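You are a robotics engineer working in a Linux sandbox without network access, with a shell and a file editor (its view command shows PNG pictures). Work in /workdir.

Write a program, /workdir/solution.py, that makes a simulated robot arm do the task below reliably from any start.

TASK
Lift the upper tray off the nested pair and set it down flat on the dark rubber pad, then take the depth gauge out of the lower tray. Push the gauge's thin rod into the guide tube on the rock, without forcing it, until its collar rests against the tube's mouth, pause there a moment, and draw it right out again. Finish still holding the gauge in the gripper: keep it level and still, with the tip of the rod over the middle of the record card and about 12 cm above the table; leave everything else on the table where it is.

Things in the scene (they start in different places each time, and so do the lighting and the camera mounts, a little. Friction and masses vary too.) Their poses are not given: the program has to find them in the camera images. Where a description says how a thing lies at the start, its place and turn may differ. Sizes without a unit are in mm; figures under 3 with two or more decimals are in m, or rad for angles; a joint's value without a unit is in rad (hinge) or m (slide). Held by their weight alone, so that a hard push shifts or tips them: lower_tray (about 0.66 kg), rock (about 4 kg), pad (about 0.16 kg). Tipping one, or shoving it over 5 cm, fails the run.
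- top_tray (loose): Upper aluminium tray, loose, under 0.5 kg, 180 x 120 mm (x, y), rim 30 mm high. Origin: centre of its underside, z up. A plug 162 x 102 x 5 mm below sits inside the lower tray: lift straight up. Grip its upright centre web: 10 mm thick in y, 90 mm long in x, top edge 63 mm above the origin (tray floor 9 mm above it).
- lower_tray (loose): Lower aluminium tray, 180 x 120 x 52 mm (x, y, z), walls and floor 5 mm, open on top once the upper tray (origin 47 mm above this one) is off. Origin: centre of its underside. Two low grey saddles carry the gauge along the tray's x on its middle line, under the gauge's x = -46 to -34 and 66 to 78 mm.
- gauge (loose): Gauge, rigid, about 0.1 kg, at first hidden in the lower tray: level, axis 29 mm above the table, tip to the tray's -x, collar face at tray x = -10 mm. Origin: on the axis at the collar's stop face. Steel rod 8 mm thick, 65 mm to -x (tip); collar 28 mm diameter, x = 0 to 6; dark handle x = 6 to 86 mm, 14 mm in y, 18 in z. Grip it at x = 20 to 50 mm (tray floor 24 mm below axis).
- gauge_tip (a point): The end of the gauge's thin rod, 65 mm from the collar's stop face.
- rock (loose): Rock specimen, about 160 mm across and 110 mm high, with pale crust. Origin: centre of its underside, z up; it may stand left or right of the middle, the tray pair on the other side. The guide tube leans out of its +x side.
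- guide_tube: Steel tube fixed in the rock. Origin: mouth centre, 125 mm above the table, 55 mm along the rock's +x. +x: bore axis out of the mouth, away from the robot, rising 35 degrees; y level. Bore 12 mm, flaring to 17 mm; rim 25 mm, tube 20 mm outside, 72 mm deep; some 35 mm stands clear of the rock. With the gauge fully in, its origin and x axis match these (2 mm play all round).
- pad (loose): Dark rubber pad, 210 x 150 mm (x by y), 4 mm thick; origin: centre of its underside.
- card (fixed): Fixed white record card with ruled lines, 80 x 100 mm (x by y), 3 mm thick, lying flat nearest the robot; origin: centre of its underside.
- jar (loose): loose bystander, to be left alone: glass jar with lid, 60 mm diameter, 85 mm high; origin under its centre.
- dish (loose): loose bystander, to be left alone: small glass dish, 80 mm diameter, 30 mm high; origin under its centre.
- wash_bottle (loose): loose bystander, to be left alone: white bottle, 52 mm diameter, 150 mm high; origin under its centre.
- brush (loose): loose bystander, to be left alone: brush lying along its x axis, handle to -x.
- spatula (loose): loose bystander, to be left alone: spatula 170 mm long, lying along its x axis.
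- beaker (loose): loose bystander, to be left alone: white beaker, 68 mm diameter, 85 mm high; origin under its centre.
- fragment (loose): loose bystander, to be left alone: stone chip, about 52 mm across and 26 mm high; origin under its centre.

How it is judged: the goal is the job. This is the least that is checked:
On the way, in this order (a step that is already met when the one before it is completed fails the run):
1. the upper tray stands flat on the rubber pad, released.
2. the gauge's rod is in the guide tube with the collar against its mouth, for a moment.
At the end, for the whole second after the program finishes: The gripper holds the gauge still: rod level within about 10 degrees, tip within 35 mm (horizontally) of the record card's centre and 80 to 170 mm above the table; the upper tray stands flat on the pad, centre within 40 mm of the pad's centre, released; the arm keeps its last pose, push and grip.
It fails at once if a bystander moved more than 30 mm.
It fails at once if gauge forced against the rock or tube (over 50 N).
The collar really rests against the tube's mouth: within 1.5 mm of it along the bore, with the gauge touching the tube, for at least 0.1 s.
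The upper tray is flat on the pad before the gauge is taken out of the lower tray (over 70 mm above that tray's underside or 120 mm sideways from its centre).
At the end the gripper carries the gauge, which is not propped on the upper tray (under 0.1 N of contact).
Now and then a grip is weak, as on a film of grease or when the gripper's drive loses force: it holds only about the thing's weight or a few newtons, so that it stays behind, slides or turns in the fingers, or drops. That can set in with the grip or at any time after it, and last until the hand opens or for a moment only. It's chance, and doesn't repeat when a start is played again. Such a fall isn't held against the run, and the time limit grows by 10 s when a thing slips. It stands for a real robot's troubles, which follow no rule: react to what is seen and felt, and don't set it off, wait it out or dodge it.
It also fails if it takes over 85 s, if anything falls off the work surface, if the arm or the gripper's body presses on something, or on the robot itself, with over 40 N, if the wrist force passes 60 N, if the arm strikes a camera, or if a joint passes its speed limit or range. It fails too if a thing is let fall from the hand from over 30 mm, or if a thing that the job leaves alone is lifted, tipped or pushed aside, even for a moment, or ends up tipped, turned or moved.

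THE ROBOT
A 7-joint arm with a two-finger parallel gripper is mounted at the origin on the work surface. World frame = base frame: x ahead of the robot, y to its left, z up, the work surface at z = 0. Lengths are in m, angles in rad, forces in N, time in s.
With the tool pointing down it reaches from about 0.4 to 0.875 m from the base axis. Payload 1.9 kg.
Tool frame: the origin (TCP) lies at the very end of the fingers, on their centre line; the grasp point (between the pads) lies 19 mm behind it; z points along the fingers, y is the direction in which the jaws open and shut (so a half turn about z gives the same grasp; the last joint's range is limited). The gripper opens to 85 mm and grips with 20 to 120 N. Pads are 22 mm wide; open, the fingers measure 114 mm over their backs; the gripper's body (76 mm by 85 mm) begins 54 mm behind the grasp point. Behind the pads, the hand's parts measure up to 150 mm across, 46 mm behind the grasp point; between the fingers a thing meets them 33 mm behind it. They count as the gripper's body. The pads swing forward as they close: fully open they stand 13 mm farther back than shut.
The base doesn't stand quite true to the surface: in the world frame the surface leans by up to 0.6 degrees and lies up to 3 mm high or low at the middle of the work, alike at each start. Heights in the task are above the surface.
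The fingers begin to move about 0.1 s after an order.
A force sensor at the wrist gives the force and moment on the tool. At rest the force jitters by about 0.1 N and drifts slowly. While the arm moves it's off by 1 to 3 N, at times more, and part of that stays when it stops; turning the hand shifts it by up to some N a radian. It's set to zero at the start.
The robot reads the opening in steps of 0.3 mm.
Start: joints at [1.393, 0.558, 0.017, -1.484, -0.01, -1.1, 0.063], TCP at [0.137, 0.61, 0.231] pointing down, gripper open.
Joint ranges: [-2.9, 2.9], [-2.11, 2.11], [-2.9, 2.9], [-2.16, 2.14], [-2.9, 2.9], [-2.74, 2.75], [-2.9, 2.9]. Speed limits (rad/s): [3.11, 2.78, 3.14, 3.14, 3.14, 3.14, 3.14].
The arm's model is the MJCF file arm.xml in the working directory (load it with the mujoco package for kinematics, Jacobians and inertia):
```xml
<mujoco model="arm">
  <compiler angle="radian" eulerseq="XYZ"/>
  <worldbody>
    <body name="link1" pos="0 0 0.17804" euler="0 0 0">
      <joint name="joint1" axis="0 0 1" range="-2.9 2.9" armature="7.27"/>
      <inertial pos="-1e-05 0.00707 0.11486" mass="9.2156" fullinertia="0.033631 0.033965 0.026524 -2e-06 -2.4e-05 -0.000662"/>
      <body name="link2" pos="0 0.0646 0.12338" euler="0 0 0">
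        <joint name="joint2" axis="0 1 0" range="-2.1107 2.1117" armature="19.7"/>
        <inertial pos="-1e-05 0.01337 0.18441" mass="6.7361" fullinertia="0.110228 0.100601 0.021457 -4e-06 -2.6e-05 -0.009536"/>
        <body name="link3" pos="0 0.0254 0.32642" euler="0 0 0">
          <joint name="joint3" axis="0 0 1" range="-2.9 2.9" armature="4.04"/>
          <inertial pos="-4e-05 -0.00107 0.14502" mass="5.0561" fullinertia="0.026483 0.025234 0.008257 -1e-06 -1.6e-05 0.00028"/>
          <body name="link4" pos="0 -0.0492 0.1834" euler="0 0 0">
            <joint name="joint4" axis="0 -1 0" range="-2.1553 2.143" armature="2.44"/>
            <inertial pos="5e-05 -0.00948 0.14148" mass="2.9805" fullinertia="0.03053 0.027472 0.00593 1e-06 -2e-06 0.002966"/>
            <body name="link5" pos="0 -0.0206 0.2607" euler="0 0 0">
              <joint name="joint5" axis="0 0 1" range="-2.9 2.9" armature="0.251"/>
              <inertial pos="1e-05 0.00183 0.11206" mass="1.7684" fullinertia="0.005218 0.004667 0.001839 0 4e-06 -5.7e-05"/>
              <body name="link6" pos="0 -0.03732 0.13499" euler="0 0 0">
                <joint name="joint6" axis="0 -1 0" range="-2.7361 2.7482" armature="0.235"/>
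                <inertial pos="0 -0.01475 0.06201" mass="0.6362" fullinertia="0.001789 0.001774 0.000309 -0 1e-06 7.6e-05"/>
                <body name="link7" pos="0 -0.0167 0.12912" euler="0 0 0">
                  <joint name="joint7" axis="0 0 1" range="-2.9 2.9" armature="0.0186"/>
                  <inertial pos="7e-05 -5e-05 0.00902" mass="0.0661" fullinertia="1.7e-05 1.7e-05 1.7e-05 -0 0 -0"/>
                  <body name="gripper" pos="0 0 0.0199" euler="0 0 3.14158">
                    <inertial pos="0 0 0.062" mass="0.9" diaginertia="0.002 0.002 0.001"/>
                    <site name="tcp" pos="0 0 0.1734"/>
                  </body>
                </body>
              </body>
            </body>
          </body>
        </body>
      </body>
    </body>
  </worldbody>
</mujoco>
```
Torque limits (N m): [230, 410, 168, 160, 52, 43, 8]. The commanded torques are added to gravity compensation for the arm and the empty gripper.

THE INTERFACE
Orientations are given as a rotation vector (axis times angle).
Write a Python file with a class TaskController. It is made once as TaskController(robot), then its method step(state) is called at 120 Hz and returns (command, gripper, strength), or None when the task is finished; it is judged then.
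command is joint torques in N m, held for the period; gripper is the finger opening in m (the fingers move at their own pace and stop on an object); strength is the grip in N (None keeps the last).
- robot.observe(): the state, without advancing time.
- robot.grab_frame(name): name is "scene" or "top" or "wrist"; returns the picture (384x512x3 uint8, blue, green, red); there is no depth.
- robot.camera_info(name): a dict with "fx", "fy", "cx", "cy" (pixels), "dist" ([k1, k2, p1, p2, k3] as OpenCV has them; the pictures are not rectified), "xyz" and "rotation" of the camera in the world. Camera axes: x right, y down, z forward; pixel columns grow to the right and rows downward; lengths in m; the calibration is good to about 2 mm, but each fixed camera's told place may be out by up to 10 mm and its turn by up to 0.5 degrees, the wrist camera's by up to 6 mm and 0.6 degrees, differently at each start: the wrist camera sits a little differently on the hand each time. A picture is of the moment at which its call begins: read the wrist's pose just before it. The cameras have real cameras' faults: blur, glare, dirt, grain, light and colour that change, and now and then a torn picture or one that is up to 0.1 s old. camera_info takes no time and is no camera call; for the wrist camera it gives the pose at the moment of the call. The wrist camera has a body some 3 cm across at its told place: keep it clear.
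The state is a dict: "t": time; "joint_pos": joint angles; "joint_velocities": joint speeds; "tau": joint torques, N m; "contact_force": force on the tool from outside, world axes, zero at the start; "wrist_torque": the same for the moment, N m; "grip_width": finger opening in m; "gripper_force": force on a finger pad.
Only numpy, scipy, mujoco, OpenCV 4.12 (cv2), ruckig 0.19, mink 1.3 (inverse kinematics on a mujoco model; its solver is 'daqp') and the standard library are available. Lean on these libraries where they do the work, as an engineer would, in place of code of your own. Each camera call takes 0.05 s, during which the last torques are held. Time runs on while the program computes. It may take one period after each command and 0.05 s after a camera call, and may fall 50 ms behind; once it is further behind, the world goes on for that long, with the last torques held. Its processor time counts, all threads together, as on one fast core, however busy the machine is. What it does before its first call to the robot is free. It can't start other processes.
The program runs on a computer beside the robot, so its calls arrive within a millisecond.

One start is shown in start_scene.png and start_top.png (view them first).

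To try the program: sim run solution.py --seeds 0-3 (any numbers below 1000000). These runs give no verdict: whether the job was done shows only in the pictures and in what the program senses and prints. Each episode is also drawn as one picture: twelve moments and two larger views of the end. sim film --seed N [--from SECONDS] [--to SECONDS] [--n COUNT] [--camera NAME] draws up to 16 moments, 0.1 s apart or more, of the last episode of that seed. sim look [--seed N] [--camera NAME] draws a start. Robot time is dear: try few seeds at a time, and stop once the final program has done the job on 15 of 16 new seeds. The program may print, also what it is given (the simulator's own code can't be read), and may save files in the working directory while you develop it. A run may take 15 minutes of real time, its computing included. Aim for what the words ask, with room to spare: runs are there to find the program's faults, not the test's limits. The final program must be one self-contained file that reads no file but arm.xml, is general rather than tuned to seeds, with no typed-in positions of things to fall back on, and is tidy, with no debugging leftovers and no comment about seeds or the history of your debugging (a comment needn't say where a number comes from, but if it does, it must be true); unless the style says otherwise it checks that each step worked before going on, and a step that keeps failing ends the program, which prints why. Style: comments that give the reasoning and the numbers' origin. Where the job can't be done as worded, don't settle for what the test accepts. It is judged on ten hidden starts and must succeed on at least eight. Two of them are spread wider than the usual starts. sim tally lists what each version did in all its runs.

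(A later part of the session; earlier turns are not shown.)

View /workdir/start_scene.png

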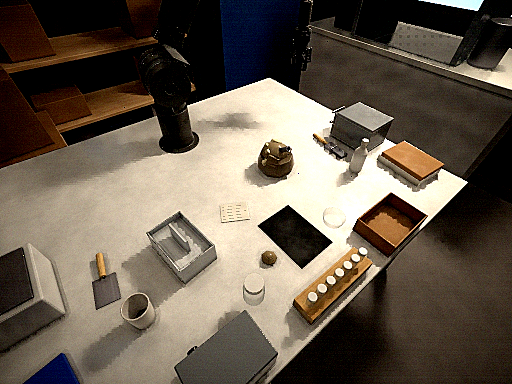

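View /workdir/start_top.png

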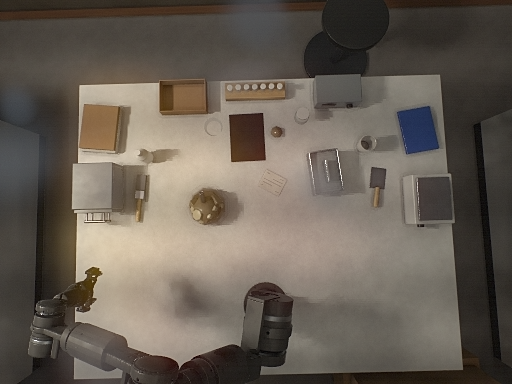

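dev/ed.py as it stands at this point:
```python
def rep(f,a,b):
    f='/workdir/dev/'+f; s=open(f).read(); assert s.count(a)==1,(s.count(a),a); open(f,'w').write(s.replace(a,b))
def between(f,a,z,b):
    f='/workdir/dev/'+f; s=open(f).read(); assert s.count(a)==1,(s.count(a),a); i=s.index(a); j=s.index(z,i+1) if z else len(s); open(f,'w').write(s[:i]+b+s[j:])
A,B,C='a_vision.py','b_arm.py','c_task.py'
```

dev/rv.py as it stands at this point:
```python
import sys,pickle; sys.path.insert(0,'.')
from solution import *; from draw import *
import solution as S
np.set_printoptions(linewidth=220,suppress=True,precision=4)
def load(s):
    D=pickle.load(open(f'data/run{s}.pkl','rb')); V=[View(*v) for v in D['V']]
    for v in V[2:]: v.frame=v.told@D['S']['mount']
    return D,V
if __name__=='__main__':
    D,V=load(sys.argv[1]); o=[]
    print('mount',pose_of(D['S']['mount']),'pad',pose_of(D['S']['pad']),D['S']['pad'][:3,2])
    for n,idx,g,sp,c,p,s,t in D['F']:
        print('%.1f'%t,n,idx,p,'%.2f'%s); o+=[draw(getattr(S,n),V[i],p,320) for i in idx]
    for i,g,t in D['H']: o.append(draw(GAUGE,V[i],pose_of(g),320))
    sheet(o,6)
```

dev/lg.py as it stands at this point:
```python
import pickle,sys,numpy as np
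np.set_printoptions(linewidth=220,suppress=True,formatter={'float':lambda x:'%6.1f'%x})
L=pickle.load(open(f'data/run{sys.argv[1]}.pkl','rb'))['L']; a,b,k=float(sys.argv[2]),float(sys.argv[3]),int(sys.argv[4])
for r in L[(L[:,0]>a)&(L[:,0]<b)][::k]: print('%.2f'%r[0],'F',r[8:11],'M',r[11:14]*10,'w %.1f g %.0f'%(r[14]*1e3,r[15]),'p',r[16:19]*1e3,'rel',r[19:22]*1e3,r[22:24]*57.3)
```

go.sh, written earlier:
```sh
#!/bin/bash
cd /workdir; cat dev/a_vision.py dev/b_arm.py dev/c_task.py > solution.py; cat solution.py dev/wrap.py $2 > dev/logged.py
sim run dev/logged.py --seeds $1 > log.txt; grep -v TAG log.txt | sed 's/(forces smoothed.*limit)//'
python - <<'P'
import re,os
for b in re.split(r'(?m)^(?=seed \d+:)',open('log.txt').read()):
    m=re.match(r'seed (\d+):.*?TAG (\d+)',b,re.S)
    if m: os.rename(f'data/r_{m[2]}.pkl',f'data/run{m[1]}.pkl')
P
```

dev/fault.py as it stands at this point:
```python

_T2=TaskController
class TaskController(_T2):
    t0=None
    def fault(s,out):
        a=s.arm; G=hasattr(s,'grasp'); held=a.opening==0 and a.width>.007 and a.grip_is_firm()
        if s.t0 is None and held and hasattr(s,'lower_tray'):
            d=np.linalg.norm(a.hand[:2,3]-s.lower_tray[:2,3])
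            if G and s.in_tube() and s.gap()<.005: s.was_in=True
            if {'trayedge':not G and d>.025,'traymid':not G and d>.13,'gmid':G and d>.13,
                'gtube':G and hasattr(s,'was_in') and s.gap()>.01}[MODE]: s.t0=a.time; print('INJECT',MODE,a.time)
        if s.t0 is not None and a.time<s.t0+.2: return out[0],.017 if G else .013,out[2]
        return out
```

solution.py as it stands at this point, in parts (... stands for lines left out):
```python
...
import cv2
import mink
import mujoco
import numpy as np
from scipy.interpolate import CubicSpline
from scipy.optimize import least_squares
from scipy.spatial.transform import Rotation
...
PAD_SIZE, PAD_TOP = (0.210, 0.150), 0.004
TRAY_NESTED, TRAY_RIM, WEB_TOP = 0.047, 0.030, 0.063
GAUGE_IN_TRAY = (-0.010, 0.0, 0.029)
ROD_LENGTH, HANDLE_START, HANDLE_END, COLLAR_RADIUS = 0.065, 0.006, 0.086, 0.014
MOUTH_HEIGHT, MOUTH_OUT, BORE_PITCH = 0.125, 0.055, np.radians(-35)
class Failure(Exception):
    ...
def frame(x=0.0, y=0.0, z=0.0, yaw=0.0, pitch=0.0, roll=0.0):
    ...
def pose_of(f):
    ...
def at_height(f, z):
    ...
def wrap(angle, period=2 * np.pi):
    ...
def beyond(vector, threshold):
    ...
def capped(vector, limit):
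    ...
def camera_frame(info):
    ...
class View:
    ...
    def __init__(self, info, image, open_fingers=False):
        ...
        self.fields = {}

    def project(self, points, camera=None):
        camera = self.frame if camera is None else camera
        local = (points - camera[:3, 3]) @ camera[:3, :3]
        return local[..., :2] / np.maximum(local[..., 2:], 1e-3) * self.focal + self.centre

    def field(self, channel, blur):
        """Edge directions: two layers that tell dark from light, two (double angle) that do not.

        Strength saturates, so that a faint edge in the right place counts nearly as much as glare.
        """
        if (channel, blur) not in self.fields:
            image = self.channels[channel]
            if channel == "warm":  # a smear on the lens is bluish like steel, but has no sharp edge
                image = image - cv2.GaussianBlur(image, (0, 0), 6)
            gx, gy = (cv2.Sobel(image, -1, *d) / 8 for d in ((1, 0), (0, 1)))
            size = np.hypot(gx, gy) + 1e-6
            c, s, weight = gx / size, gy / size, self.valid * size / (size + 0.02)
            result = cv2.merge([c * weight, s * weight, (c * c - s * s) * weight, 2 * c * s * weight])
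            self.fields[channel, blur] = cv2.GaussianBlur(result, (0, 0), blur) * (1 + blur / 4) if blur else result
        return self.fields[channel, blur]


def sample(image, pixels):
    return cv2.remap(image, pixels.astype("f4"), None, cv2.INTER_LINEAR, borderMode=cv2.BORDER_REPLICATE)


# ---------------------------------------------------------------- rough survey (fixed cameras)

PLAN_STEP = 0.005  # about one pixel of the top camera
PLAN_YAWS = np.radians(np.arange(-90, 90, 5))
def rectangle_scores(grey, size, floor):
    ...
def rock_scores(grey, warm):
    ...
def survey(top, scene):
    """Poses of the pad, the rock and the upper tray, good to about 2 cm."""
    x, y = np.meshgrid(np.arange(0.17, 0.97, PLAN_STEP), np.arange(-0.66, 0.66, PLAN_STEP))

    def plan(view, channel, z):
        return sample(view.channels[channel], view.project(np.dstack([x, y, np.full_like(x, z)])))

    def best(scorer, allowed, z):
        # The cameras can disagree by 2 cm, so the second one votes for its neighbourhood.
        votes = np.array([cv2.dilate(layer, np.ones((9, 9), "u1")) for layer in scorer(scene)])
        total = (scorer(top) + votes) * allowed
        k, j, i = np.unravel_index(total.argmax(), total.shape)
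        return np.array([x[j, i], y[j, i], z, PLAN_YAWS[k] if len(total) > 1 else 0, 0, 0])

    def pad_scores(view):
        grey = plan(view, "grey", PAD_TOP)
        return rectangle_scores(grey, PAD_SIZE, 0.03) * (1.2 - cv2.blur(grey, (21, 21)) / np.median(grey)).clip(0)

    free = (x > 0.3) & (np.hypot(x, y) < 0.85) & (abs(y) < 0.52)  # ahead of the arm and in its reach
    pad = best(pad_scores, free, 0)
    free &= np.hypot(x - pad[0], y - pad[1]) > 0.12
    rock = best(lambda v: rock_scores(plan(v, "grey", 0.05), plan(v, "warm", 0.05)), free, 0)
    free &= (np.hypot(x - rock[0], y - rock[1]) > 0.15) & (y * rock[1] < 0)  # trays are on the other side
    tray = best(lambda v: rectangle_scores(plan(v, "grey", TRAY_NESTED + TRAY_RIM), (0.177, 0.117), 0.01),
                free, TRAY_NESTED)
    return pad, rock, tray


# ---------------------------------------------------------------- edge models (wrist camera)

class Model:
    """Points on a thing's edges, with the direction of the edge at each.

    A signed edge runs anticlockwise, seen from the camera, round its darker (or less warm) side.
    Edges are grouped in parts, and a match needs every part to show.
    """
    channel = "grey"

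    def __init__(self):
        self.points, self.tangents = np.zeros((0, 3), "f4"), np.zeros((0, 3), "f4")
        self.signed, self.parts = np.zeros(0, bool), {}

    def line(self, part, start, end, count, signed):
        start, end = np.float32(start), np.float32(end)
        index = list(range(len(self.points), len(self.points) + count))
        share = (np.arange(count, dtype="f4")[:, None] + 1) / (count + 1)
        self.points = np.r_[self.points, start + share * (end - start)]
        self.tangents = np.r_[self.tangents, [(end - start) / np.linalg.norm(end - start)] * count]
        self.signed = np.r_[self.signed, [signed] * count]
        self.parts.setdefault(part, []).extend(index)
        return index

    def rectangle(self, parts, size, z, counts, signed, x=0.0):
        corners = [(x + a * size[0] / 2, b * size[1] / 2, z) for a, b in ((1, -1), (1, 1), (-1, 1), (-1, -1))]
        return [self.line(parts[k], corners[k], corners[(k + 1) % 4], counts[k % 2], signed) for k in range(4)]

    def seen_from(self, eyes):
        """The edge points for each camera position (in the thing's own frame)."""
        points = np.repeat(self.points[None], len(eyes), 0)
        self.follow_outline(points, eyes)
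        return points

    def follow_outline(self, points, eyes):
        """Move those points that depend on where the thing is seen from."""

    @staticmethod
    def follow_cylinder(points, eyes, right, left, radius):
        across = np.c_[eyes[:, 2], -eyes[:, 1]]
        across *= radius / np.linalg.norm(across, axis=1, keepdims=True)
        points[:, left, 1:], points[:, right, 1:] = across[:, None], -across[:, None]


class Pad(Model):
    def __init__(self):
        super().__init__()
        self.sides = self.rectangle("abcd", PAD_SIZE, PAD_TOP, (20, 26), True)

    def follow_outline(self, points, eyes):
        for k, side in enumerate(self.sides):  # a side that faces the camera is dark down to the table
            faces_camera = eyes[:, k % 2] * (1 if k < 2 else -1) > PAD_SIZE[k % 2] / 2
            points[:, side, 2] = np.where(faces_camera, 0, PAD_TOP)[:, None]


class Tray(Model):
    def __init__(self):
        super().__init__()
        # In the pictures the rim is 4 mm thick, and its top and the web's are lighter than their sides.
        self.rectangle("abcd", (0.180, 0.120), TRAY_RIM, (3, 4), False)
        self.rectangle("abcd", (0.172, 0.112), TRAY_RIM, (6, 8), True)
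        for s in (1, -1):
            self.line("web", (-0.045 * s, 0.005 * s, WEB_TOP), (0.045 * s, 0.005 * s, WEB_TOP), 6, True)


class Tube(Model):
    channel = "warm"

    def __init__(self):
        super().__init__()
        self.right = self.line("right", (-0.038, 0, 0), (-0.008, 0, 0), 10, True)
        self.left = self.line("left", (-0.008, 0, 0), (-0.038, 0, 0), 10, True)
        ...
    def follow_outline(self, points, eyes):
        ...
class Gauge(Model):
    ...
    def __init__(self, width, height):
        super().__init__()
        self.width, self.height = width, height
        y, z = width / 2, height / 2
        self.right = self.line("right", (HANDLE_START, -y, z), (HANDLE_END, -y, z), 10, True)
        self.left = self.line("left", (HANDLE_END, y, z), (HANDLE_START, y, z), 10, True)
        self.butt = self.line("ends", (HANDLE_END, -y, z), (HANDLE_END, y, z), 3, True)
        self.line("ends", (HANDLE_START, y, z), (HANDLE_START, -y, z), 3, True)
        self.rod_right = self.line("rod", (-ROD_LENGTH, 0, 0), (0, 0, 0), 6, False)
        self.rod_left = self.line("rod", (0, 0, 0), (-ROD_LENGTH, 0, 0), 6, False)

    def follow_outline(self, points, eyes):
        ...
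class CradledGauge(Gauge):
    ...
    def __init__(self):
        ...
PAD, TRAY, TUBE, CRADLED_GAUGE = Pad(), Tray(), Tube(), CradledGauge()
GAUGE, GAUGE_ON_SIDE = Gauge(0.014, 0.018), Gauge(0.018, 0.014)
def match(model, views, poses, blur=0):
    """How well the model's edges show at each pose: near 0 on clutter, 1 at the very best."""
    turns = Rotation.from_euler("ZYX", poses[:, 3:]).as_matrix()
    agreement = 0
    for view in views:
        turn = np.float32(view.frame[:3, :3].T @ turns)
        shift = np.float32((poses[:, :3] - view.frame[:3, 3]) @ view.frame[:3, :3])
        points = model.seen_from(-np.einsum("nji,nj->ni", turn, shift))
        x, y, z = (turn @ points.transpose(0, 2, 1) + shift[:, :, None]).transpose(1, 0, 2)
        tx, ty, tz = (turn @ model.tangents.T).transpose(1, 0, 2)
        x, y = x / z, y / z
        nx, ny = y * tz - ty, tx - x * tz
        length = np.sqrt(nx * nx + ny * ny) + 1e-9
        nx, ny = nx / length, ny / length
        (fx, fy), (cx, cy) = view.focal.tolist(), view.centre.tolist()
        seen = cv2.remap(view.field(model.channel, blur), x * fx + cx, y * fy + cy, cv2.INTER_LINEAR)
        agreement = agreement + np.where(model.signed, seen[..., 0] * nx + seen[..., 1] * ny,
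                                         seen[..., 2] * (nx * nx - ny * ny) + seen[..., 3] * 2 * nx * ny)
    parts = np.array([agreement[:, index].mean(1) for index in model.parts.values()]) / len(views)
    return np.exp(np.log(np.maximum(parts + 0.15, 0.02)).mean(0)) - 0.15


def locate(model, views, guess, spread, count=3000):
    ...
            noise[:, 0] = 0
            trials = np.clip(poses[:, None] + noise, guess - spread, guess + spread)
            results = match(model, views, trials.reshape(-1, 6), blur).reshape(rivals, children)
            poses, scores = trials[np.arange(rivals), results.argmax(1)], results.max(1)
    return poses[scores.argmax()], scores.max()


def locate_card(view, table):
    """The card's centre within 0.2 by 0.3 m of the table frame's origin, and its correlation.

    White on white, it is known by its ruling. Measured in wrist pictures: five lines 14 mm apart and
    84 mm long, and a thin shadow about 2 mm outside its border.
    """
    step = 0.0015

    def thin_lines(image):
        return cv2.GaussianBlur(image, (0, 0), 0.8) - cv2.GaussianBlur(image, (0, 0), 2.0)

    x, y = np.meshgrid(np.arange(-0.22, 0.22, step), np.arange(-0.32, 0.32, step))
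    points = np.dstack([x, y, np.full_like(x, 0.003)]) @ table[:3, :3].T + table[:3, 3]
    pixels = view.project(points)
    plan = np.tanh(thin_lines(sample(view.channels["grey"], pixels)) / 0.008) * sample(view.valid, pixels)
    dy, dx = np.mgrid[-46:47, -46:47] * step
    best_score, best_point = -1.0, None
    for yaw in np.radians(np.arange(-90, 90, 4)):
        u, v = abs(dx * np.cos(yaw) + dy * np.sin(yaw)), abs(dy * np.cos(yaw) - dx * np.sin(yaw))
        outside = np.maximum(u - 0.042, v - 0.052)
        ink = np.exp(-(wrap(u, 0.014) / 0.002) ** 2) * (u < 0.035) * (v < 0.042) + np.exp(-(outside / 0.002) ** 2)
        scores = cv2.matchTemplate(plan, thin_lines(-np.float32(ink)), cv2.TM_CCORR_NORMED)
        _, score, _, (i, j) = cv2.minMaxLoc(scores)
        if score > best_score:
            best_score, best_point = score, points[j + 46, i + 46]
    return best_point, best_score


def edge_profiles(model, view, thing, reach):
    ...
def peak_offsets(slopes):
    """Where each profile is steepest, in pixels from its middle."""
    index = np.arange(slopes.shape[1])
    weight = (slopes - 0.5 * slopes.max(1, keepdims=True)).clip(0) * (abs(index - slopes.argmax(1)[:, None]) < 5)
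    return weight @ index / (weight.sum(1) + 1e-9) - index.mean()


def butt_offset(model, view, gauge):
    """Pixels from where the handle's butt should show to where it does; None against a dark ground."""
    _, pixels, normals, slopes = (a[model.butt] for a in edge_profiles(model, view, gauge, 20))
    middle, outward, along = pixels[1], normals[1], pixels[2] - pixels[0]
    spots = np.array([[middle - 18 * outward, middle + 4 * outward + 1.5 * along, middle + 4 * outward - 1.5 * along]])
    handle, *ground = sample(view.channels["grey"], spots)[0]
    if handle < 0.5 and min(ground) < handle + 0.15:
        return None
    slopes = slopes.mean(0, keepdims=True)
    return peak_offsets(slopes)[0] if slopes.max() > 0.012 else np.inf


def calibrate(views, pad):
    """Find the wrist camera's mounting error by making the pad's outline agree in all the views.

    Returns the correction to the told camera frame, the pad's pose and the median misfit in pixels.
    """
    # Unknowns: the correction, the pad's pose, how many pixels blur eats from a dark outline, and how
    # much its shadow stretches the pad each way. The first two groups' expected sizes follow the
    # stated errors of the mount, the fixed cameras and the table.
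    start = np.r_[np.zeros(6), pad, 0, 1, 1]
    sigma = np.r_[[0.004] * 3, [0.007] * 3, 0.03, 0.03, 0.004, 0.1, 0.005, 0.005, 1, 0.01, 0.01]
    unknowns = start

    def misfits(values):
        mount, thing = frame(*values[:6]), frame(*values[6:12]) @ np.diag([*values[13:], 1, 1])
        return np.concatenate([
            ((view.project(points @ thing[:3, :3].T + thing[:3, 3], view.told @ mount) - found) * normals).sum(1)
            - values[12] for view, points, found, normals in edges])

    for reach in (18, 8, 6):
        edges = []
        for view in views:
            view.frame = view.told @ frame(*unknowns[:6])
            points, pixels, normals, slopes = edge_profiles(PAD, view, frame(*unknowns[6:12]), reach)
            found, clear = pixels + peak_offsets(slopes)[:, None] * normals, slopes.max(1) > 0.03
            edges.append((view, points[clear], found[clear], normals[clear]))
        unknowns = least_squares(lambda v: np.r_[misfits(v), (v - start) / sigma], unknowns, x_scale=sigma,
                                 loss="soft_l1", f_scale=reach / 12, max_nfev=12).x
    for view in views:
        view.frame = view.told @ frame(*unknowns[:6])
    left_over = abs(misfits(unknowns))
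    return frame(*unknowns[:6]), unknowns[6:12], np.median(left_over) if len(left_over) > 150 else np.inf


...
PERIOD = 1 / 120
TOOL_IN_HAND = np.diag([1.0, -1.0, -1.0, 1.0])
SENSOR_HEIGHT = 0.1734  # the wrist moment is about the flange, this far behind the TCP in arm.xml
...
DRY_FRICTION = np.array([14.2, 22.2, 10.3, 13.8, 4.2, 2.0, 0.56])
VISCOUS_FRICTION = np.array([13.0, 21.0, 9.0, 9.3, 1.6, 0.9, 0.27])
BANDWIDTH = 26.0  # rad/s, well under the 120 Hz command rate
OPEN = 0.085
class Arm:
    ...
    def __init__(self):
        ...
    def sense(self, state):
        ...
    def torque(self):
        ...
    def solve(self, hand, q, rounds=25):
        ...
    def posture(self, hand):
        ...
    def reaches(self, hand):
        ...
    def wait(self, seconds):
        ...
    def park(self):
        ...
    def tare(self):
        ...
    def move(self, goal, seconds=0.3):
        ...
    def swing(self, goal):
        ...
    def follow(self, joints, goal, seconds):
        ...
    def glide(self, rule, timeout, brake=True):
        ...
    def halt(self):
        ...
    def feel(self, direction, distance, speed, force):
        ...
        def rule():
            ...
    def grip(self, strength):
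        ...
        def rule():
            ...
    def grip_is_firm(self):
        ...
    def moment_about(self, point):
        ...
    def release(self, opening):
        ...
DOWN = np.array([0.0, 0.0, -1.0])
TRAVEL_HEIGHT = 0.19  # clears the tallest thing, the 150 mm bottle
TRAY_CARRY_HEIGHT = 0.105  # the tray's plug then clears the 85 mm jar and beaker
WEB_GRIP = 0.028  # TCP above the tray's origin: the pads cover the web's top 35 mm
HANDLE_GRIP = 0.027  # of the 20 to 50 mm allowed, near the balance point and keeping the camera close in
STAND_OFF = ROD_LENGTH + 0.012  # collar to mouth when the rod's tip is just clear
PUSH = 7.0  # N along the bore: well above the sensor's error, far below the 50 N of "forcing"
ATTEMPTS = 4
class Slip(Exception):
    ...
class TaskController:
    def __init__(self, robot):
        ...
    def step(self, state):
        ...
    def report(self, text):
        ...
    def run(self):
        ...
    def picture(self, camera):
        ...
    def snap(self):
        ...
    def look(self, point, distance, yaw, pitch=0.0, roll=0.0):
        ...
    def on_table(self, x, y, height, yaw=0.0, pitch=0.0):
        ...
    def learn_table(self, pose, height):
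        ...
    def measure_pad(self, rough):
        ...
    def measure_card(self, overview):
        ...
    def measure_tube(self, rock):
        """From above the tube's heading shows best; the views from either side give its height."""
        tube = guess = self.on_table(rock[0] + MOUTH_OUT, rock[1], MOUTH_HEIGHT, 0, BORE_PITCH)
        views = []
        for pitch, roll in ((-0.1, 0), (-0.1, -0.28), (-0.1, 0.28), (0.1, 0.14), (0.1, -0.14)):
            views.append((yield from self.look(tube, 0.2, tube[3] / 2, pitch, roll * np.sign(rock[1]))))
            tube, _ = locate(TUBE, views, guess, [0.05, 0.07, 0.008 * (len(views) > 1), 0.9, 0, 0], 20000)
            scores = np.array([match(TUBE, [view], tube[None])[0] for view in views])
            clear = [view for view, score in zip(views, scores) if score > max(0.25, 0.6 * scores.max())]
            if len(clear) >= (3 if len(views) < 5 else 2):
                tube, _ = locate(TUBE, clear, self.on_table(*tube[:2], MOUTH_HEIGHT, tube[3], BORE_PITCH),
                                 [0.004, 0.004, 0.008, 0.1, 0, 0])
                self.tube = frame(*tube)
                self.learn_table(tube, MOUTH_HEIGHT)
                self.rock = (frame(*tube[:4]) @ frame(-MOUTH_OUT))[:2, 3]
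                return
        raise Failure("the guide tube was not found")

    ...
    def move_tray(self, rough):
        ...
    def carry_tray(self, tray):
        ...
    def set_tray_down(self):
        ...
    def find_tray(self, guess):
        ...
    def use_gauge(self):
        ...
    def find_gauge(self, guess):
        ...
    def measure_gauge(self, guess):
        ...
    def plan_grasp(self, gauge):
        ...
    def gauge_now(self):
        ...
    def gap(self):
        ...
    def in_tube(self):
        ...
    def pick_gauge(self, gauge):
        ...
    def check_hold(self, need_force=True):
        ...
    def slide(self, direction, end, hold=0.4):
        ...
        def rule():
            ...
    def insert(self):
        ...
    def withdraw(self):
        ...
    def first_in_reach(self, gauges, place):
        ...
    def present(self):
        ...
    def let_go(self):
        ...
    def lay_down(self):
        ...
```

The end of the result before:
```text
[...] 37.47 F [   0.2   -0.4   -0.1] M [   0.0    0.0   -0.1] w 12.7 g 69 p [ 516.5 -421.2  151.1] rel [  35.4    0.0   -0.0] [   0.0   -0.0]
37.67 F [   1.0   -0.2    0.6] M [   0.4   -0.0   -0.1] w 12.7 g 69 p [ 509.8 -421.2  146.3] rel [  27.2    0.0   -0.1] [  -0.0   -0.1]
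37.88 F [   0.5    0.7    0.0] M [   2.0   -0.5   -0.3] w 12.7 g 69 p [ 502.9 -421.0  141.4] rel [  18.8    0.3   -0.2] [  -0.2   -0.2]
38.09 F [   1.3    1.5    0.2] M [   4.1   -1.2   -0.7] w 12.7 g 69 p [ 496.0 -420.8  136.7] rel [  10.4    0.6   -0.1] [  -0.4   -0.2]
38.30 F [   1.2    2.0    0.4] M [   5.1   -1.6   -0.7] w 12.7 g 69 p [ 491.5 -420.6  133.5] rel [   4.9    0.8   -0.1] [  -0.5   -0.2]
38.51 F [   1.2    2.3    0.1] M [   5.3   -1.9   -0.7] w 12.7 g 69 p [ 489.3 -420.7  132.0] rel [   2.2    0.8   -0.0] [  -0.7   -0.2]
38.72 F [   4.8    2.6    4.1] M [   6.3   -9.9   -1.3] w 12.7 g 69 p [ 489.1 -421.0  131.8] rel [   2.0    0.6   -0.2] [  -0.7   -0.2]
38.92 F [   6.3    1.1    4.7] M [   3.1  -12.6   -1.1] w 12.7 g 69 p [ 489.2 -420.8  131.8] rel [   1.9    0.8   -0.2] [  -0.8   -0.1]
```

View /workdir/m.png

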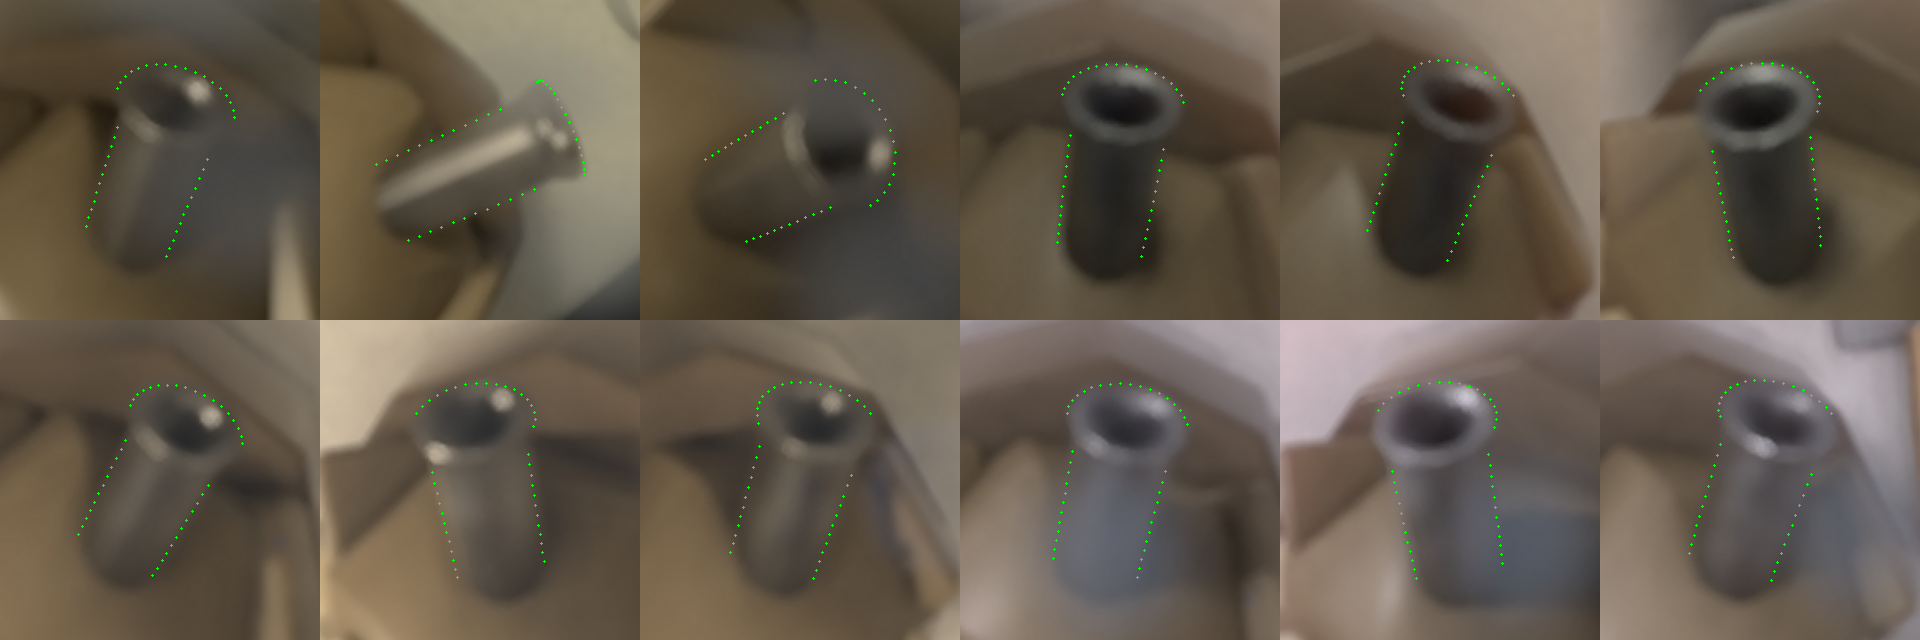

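```bash
cd /workdir/dev; python - <<'E'
from ed import *
between(A,'    def field(self','def sample(','''    def field(self, by_hue, blur):
        """Edge directions: two layers that tell dark from light, two (double angle) that do not.

        By hue, the first two tell cool from warm instead. A smear on the lens is bluish like steel
        but has no sharp edge, so slow changes are filtered out then.
        """
        if (by_hue, blur) not in self.fields:
            signed = unsigned = self.channels["grey"]
            if by_hue:
                signed, unsigned = (image - 0.8 * cv2.GaussianBlur(image, (0, 0), 6)
                                    for image in (self.channels["warm"], np.log(unsigned + 0.1) / 2))
            c, s, weight = edge_directions(signed)
            layers = [c * weight, s * weight]
            c, s, weight = edge_directions(unsigned)
            result = cv2.merge(layers + [(c * c - s * s) * weight, 2 * c * s * weight]) * self.valid[..., None]
            self.fields[by_hue, blur] = cv2.GaussianBlur(result, (0, 0), blur) * (1 + blur / 4) if blur else result
        return self.fields[by_hue, blur]


def edge_directions(image):
    """Cosine, sine and strength, which saturates so that glare cannot outvote a faint true edge."""
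    gx, gy = cv2.Sobel(image, -1, 1, 0) / 8, cv2.Sobel(image, -1, 0, 1) / 8
    size = np.hypot(gx, gy) + 1e-6
    return gx / size, gy / size, size / (size + 0.02)


''')
rep(A,'    channel = "grey"','    by_hue = False')
rep(A,'model.channel,','model.by_hue,')
between(A,'    channel = "warm"','''    def follow_outline(self, points, eyes):
        self.follow_cylinder''','''    by_hue = True

    def __init__(self):
        super().__init__()
        self.right, self.left = [], []
        # From above, the lower half of the rim stands against the rock, the upper against the tube.
        corners = [(0, -0.0125 * np.cos(a), -0.0125 * np.sin(a)) for a in np.linspace(0, np.pi, 19)]
        for signed in (True, False):  # once in hue, once in brightness; the flanks show for 48 mm
            self.right += self.line("right", (-0.048, 0, 0), (-0.008, 0, 0), 12, signed)
            self.left += self.line("left", (-0.008, 0, 0), (-0.048, 0, 0), 12, signed)
            for k in range(18):
                self.line(k // 6, corners[k], corners[k + 1], 1, signed)

''')
rep(C,'max(0.25, 0.6 * scores.max())','max(0.2, 0.6 * scores.max())')
E
cd ..; python - <<'E'
s=open('dev/fault.py').read()
s=s.replace("'trayedge':not G and d>.025","'trayedge':not G and d>.004,'gend':G and hasattr(s,'was_in') and np.linalg.norm(a.hand[:2,3]-s.card[:2])<.1 and a.hand[2,3]<.17")
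open('dev/fault.py','w').write(s)
E
cat > dev/off.py <<'E'

_T2=TaskController
class TaskController(_T2):
    def measure_tube(s,r):
        yield from super().measure_tube(r); s.tube=s.tube@frame(0,.003,.0065,.07,.04)
E
for p in "31 gmid" "33 trayedge"; do set -- $p; (echo "MODE='$2'"; cat dev/fault.py) > dev/f_.py; bash dev/go.sh $1 dev/f_.py; done; bash dev/go.sh 34 dev/off.py;  python dev/mock.py 100 | tail
```

```text
seed 31: ran (56.78 s, 2.18 s of it while the program computed)
  peaks : {'wrist_N': 11.87, 'joint_speed': 0.68}
  printed:
    card (array([ 0.53  , -0.0485,  0.0004]), 0.6728986501693726)
     24.6 s  tray on the pad, 1 mm off its centre
    b None b -5.5 INJECT gmid 32.7167
     34.1 s  the gauge left the fingers: gripping it again
     40.7 s  the fingers missed the gauge's handle: gripping it again
     47.7 s  the fingers missed the gauge's handle: gripping it again
     54.7 s  the fingers missed the gauge's handle: gripping it again
     55.5 s  giving up: the gauge could not be held
seed 31 drawn, picture: /workdir/pics/film_41_31.png
1 run
seed 33: ran (70.3 s, 2.74 s of it while the program computed)
  peaks : {'wrist_N': 7.2, 'joint_speed': 0.68}
  printed:
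    card (array([0.446 , 0.0895, 0.0016]), 0.6878155469894409)
    INJECT trayedge 18.3583
     23.7 s  the tray is not on the pad: gripping it again
     32.9 s  tray on the pad, 1 mm off its centre
    b 18.4  39.5 s  the gauge moved in the fingers: gripping it again
    b 18.7  48.7 s  the gauge moved in the fingers: gripping it again
    b 18.5  57.8 s  the gauge moved in the fingers: gripping it again
    b 18.3  66.9 s  the gauge moved in the fingers: gripping it again
     69.0 s  giving up: the gauge could not be held
seed 33 drawn, picture: /workdir/pics/film_42_33.png
1 run
seed 34: ran (51.38 s, 0.99 s of it while the program computed)
  peaks : {'wrist_N': 8.34, 'joint_speed': 0.68}
  printed:
    card (array([0.422 , 0.076 , 0.0026]), 0.6941589117050171)
     24.9 s  tray on the pad, 1 mm off its centre
    b None b -5.4 b -5.5  36.4 s  the rod stopped 66 mm short
    b -5.4 b -5.5  38.9 s  the rod stopped 66 mm short
    b -5.5 b -5.5 b -5.5  44.8 s  collar on the mouth, +2.2 mm from where the camera put it
    b -5.4 b -5.4 b -5.5  50.1 s  done
seed 34 drawn, picture: /workdir/pics/film_43_34.png
1 run
[43.4  44.71 46.7 ] (array([14, 18, 22, 26]), array([88,  3,  8,  1]))
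```

```bash
cd /workdir; python - <<'E'
import sys; sys.path.insert(0,'dev')
from rv import *
o=[]
D,V=load(31)
for f in D['F'][7:12]: print(f[0],f[1],f[2],f[5],f[6],f[7])
i=D['H'][2][0]; o+=[D['V'][k][1] for k in (i+1,i+2,i+3)]
o.append(cv2.resize(draw(GAUGE,V[-1],pose_of(D['S']['picked_from'])),(512,384)))
D,V=load(33)
for f in D['F'][5:14]: print(f[0],f[1],f[5],f[6],f[7])
f=D['F'][7]; o.append(cv2.resize(draw(TRAY,V[f[1][1]],f[5]),(512,384)))
i,g,t=D['H'][0]; o+=[D['V'][i-1][1],D['V'][i][1],cv2.resize(draw(GAUGE,V[i],pose_of(g)),(512,384))]
sheet(o,4)
E
python dev/lg.py 31 32.6 33.4 8
```

View /workdir/m.png

```text
TRAY [12] [ 0.7035  0.0133  0.0003 -0.2164  0.0095  0.0043] [ 0.7036  0.0139 -0.0008 -0.2232  0.0095  0.0043] 0.7599158 24.5917
CRADLED_GAUGE [13, 14] [ 0.4718 -0.2599  0.0277  0.19    0.0106  0.0047] [ 0.4712 -0.2601  0.027   0.1776  0.0106  0.0047] 0.43168876 26.9667
GAUGE [18, 19] [ 0.6691  0.1114  0.0135 -0.1259  0.0741  0.0012] [ 0.6991  0.0814  0.0085 -0.2671  0.0741  0.0012] 0.34343275 37.1333
GAUGE_ON_SIDE [18, 19] [ 0.6691  0.1114  0.0135 -0.1259  0.0991  0.0012] [ 0.6991  0.0814  0.0086 -0.2666  0.0991  0.0012] 0.36628643 37.1333
GAUGE [18, 19] [ 0.6691  0.1114  0.0375 -0.126   0.0116  0.0012] [ 0.6812  0.0814  0.0075 -0.389   0.1647  0.0012] 0.2961189 37.1333
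TRAY [9, 10] [ 0.4761 -0.3053  0.0455  0.053   0.0104  0.0052] 0.6735325 14.6
TRAY [11] [ 0.5159 -0.1571  0.0362  0.0281 -0.1216  0.1053] 0.64611113 21.2333
TRAY [11, 12, 13] [ 0.5041 -0.1656 -0.002   0.0365 -0.0335 -0.0045] 0.7418151 23.7167
TRAY [11, 12, 13] [ 0.5032 -0.1654 -0.0017  0.031   0.      0.    ] 0.7340225 23.7167
TRAY [14] [ 0.6327  0.0479  0.0007 -0.2269  0.0108  0.0012] 0.7976264 32.8833
CRADLED_GAUGE [15, 16] [ 0.4654 -0.3062  0.0282  0.0333  0.012   0.0025] 0.51635265 35.3333
CRADLED_GAUGE [18, 19] [ 0.4654 -0.3068  0.0286  0.0432  0.012   0.0023] 0.51162994 44.25
GAUGE [18, 19] [ 0.4622 -0.3024  0.0144  0.0982  0.0745  0.0023] 0.49851003 44.25
GAUGE_ON_SIDE [18, 19] [ 0.4724 -0.3013  0.0133  0.099   0.0995  0.0023] 0.46820876 44.25
32.61 F [   0.7   -2.0   -1.9] M [  -1.7    0.7    0.4] w 12.9 g 68 p [ 523.4 -202.9  192.0] rel [ -12.1 -446.3  112.0] [  18.7  -27.8]
32.67 F [  -0.1    0.6    0.0] M [  -1.5    1.0    0.3] w 12.9 g 68 p [ 541.9 -170.2  193.3] rel [  -3.1 -410.2  105.8] [  17.1  -25.9]
32.74 F [  -1.2   -0.7   -0.4] M [  -1.4    1.2    0.2] w 12.9 g 68 p [ 564.1 -130.5  194.6] rel [   7.7 -366.3   98.2] [  15.1  -23.4]
32.81 F [  -4.9   -1.4   -1.9] M [  -0.8    1.2    0.1] w 12.9 g 68 p [ 588.6  -86.5  196.1] rel [  19.5 -317.6   89.8] [  13.0  -20.7]
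32.88 F [  -2.5   -1.0    2.2] M [  -0.5    1.7    0.1] w 16.9 g 0 p [ 613.7  -41.1  197.6] rel [  31.7 -267.4   81.1] [  10.8  -17.6]
32.94 F [  -1.5    2.1    1.6] M [  -0.0    2.0    0.2] w 16.9 g 0 p [ 638.5    4.3  199.0] rel [  43.7 -217.1   72.4] [   8.6  -14.6]
33.01 F [   2.8   -1.1   -0.5] M [   0.2    2.2    0.1] w 16.9 g 0 p [ 661.7   45.9  200.5] rel [  55.2 -170.8   64.2] [   6.5  -11.7]
33.08 F [   3.5    1.4   -1.0] M [   0.4    2.6    0.2] w 11.1 g 0 p [ 682.7   83.2  201.9] rel [  65.8 -129.3   56.7] [   4.8   -8.9]
33.14 F [   1.3    2.4   -1.9] M [   0.5    2.8    0.3] w 1.3 g 0 p [ 701.0  115.6  203.1] rel [  75.1  -93.2   50.2] [   3.4   -6.5]
33.21 F [  -1.2    1.0   -2.6] M [   0.6    3.0    0.3] w 0.0 g 0 p [ 716.3  142.7  204.2] rel [  82.9  -63.1   44.7] [   2.3   -4.4]
33.27 F [   0.5   -1.8   -1.4] M [   0.7    3.3    0.4] w 0.0 g 0 p [ 728.4  164.1  205.0] rel [  89.1  -39.3   40.3] [   1.4   -2.8]
33.34 F [   0.5   -0.8   -1.2] M [   0.7    3.4    0.3] w 0.0 g 0 p [ 737.4  180.1  205.6] rel [  93.8  -21.4   37.0] [   0.8   -1.5]
```

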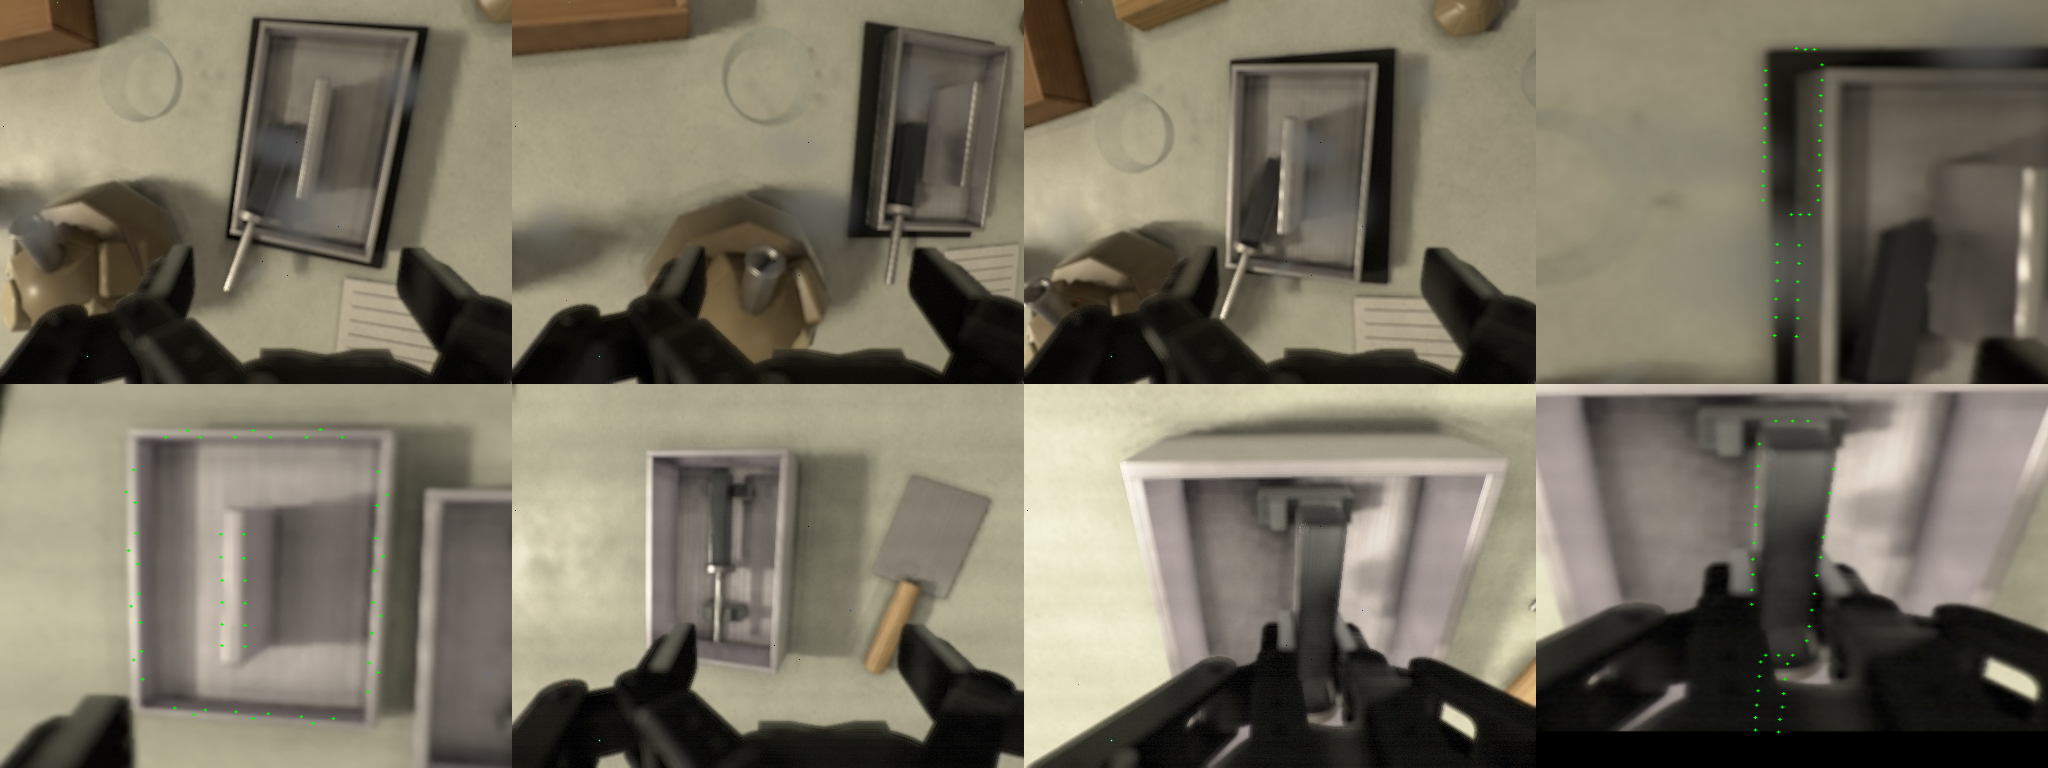

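```bash
cd /workdir/dev; python - <<'E'
from ed import *
between(A,'def butt_offset(','def calibrate(','''def butt_offset(model, view, gauge):
    """Pixels from where the handle's butt should show to where it does, infinite if it is not there.

    None if the ground beside the butt is too dark or too cluttered to tell.
    """
    _, pixels, normals, slopes = (a[model.butt] for a in edge_profiles(model, view, gauge, 20))
    line = pixels[1] + np.arange(-20, 21)[:, None] * normals[1]
    aside = 1.8 * (pixels[2] - pixels[0])
    handle, *ground = sample(view.channels["grey"], np.array([line, line + aside, line - aside]))
    if np.min(ground) < min(handle.min() + 0.2, 0.6):
        return None
    slopes = slopes.min(0, keepdims=True)
    clutter = abs(np.gradient(ground, axis=1)).max()
    if slopes.max() > max(0.015, 2 * clutter):
        return peak_offsets(slopes)[0]
    return np.inf if clutter < 0.01 else None


''')
between(A,'        self.butt = self.line(','''    def follow_outline(self, points, eyes):
        for edge''','''        self.butt = self.line("butt", (HANDLE_END, -y, z), (HANDLE_END, y, z), 3, True)
        self.line("collar", (HANDLE_START, y, z), (HANDLE_START, -y, z), 3, True)
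        self.rod_right = self.line("rod right", (-ROD_LENGTH, 0, 0), (0, 0, 0), 6, False)
        self.rod_left = self.line("rod left", (0, 0, 0), (-ROD_LENGTH, 0, 0), 6, False)

''')
rep(A,'def locate_card(','''def search_gauge(views, middle):
    """Likely poses of a fallen gauge within 0.2 m of a spot, the best first.

    Each patch of table puts up its own candidate, which is then judged with height and tilt free.
    """
    fits = []
    for dx in (-0.14, 0, 0.14):
        for dy in (-0.14, 0, 0.14):
            for view in views:
                pose, _ = locate(GAUGE, [view], middle + [dx, dy, 0, 0, 0, 0], [0.07, 0.07, 0, np.pi, 0, 0], 12000)
                fits.append((match(GAUGE, [view], pose[None])[0], pose))
    fits.sort(key=lambda fit: -fit[0])
    fits = [locate(GAUGE, views, pose, [0.02, 0.02, 0.03, 0.15, 0.45, 0], 8000) for _, pose in fits[:6]]
    return sorted(fits, key=lambda fit: -fit[1])


def locate_card(''')
E
cd ..; cat dev/a_vision.py dev/b_arm.py dev/c_task.py > solution.py; cat > dev/t10.py <<'E'
from rv import *
import time
for s in (2,9,10,11,14,15,16,17,30,31,32,33,34):
    D,V=load(s); r=[butt_offset(GAUGE,V[i],g) for i,g,t in D['H']]; 
    n,idx,g,sp,c,p,sc,t=[f for f in D['F'] if 'GAUGE' in f[0]][0]; vs=[V[i] for i in idx]; q,sq=locate(CRADLED_GAUGE,vs,g,[.03,.03,.003,.2,0,0])
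    xs=np.arange(-.01,.01,.0003); m=match(GAUGE,vs,np.array([pose_of(frame(*q)@frame(x)) for x in xs]))
    print(s,[x if x is None else round(float(x),1) for x in r],((q-p)[:4]*1e3).round(1),round(xs[m.argmax()]*1e3,1),m.max())
o=[]
for s,idx,m in ((31,(18,19),(.669,.11)),(31,(20,21),(.669,.11)),(16,(19,20),(.36,.05)),(16,(15,16),(.45,-.2)),(33,(12,13),(.5,-.2)),(30,(12,13),(.6,.15))):
    D,V=load(s); vs=[V[i] for i in idx]; t=time.time(); f=search_gauge(vs,np.array([*m,.025,0,.06,0])); print(s,time.time()-t); [print('  ',*x) for x in f[:4]]; o.append(draw(GAUGE,vs[0],f[0][0],320))
sheet(o,6)
D,V=load(32); f=D['F'][-1]; print(f[5:7],locate(GAUGE,[V[i] for i in f[1]],*f[2:5]))
E
python dev/t10.py
```

View /workdir/m.png

```text
2 [None, None, 0.6, 0.6, 0.6, None, 0.7] [ 0.4  0.1 -0.3  2.6] -0.1 0.5496572
9 [None] [0.4 0.2 0.3 0.6] -0.1 0.4937772
10 [None] [-0.1  0.7 -0.4  5.1] 0.2 0.5893769
11 [None] [0.7 0.1 0.4 9.9] -0.1 0.43236324
14 [None, None, -6.4, -6.4, -5.9, None] [0.1 0.  0.  0.4] -0.1 0.42292026
15 [None, -4.4, -4.3, -4.5, -4.2, -4.4] [-0.1 -0.2  0.2 -0.4] 0.2 0.55000913
16 [None, None, -9.7, -6.6, -6.1, -6.1, -6.1, None, -6.1] [-0.2  0.1 -0.6 -1.2] -0.4 0.44544086
17 [None, -4.2, -4.0, -4.2, None, None] [-0.  -0.  -0.2  0.1] -0.4 0.6003859
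30 [None, -10.3, -10.4, -10.4, -10.0, -10.2] [-0.   0.3  0.6 -2.8] 0.2 0.47391793
31 [None, -5.2, None] [ 1.1  0.4  1.2 -3.6] -0.1 0.37184867
32 [None, -2.9, -2.9, None, 3.8, 4.3, 4.0] [-0.   0.  -0.1 -0.1] 0.2 0.6533549
33 [None, None, None, None] [ 0.2  0.1  0.1 -2.4] -0.1 0.5083717
34 [None, -5.4, -5.5, -5.4, -5.5, -5.5, -5.5, -5.5, -5.4, -5.4, -5.5] [-0.3 -0.  -0.   0.2] -0.1 0.61145437
31 1.3859241008758545
   [ 0.7331  0.0688  0.0146 -0.1766  0.2307  0.    ] 0.46522596
   [ 0.6103  0.0153  0.0196  1.1789 -0.3696  0.    ] 0.44558856
   [ 0.6911  0.0828 -0.005   3.2268  0.1958  0.    ] 0.4307535
   [ 0.7968 -0.0172 -0.005   1.4268 -0.1438  0.    ] 0.4041588
31 1.2583765983581543
   [ 0.7396  0.0782 -0.005  -0.4249  0.1426  0.    ] 0.51006854
   [ 0.734   0.0751 -0.     -0.3175  0.086   0.    ] 0.5006143
   [ 0.7392  0.0702  0.0091 -0.2287  0.3393  0.    ] 0.45942387
   [ 0.7066 -0.0567 -0.0031 -0.1848  0.0218  0.    ] 0.44620577
16 1.2667913436889648
   [0.3299 0.0306 0.0187 0.0961 0.1511 0.    ] 0.65341353
   [0.3301 0.0306 0.0189 0.0952 0.1468 0.    ] 0.6529417
   [ 0.484  -0.0188  0.0225 -1.3612  0.51    0.    ] 0.29498896
   [ 0.4152  0.173  -0.002   1.8172 -0.04    0.    ] 0.21474603
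16 1.3415143489837646
   [ 0.4905 -0.2475  0.0295  0.3493 -0.0466  0.    ] 0.55110586
   [ 0.4902 -0.2476  0.0293  0.3498 -0.0437  0.    ] 0.5508827
   [ 0.5792 -0.0564 -0.0043 -1.4307 -0.3535  0.    ] 0.384954
   [ 0.4957 -0.2638  0.0003 -2.9519  0.2139  0.    ] 0.35515133
33 1.388481855392456
   [ 0.4656 -0.3024  0.035   0.1398 -0.1079  0.    ] 0.5104047
   [ 0.5047 -0.1183  0.0324 -0.017   0.2966  0.    ] 0.50987434
   [ 0.5011 -0.1151  0.0257 -0.0892  0.0956  0.    ] 0.4830837
   [ 0.4723 -0.2934  0.032  -3.0399  0.4026  0.    ] 0.45307192
30 1.354736566543579
   [0.5718 0.2631 0.0158 0.2558 0.2778 0.    ] 0.5193347
   [ 0.5678  0.2617  0.0159 -2.7878 -0.0625  0.    ] 0.518762
   [ 0.5779  0.1371 -0.0032 -2.8279 -0.048   0.    ] 0.4715161
   [ 0.5779  0.137  -0.0035 -2.8276 -0.0445  0.    ] 0.47146228
(array([ 0.5955,  0.3609,  0.1225,  0.064 , -0.5335,  0.0134]), np.float32(0.45666382)) (array([ 0.5955,  0.3618,  0.1242,  0.0514, -0.5335,  0.0134]), np.float32(0.4064115))
```

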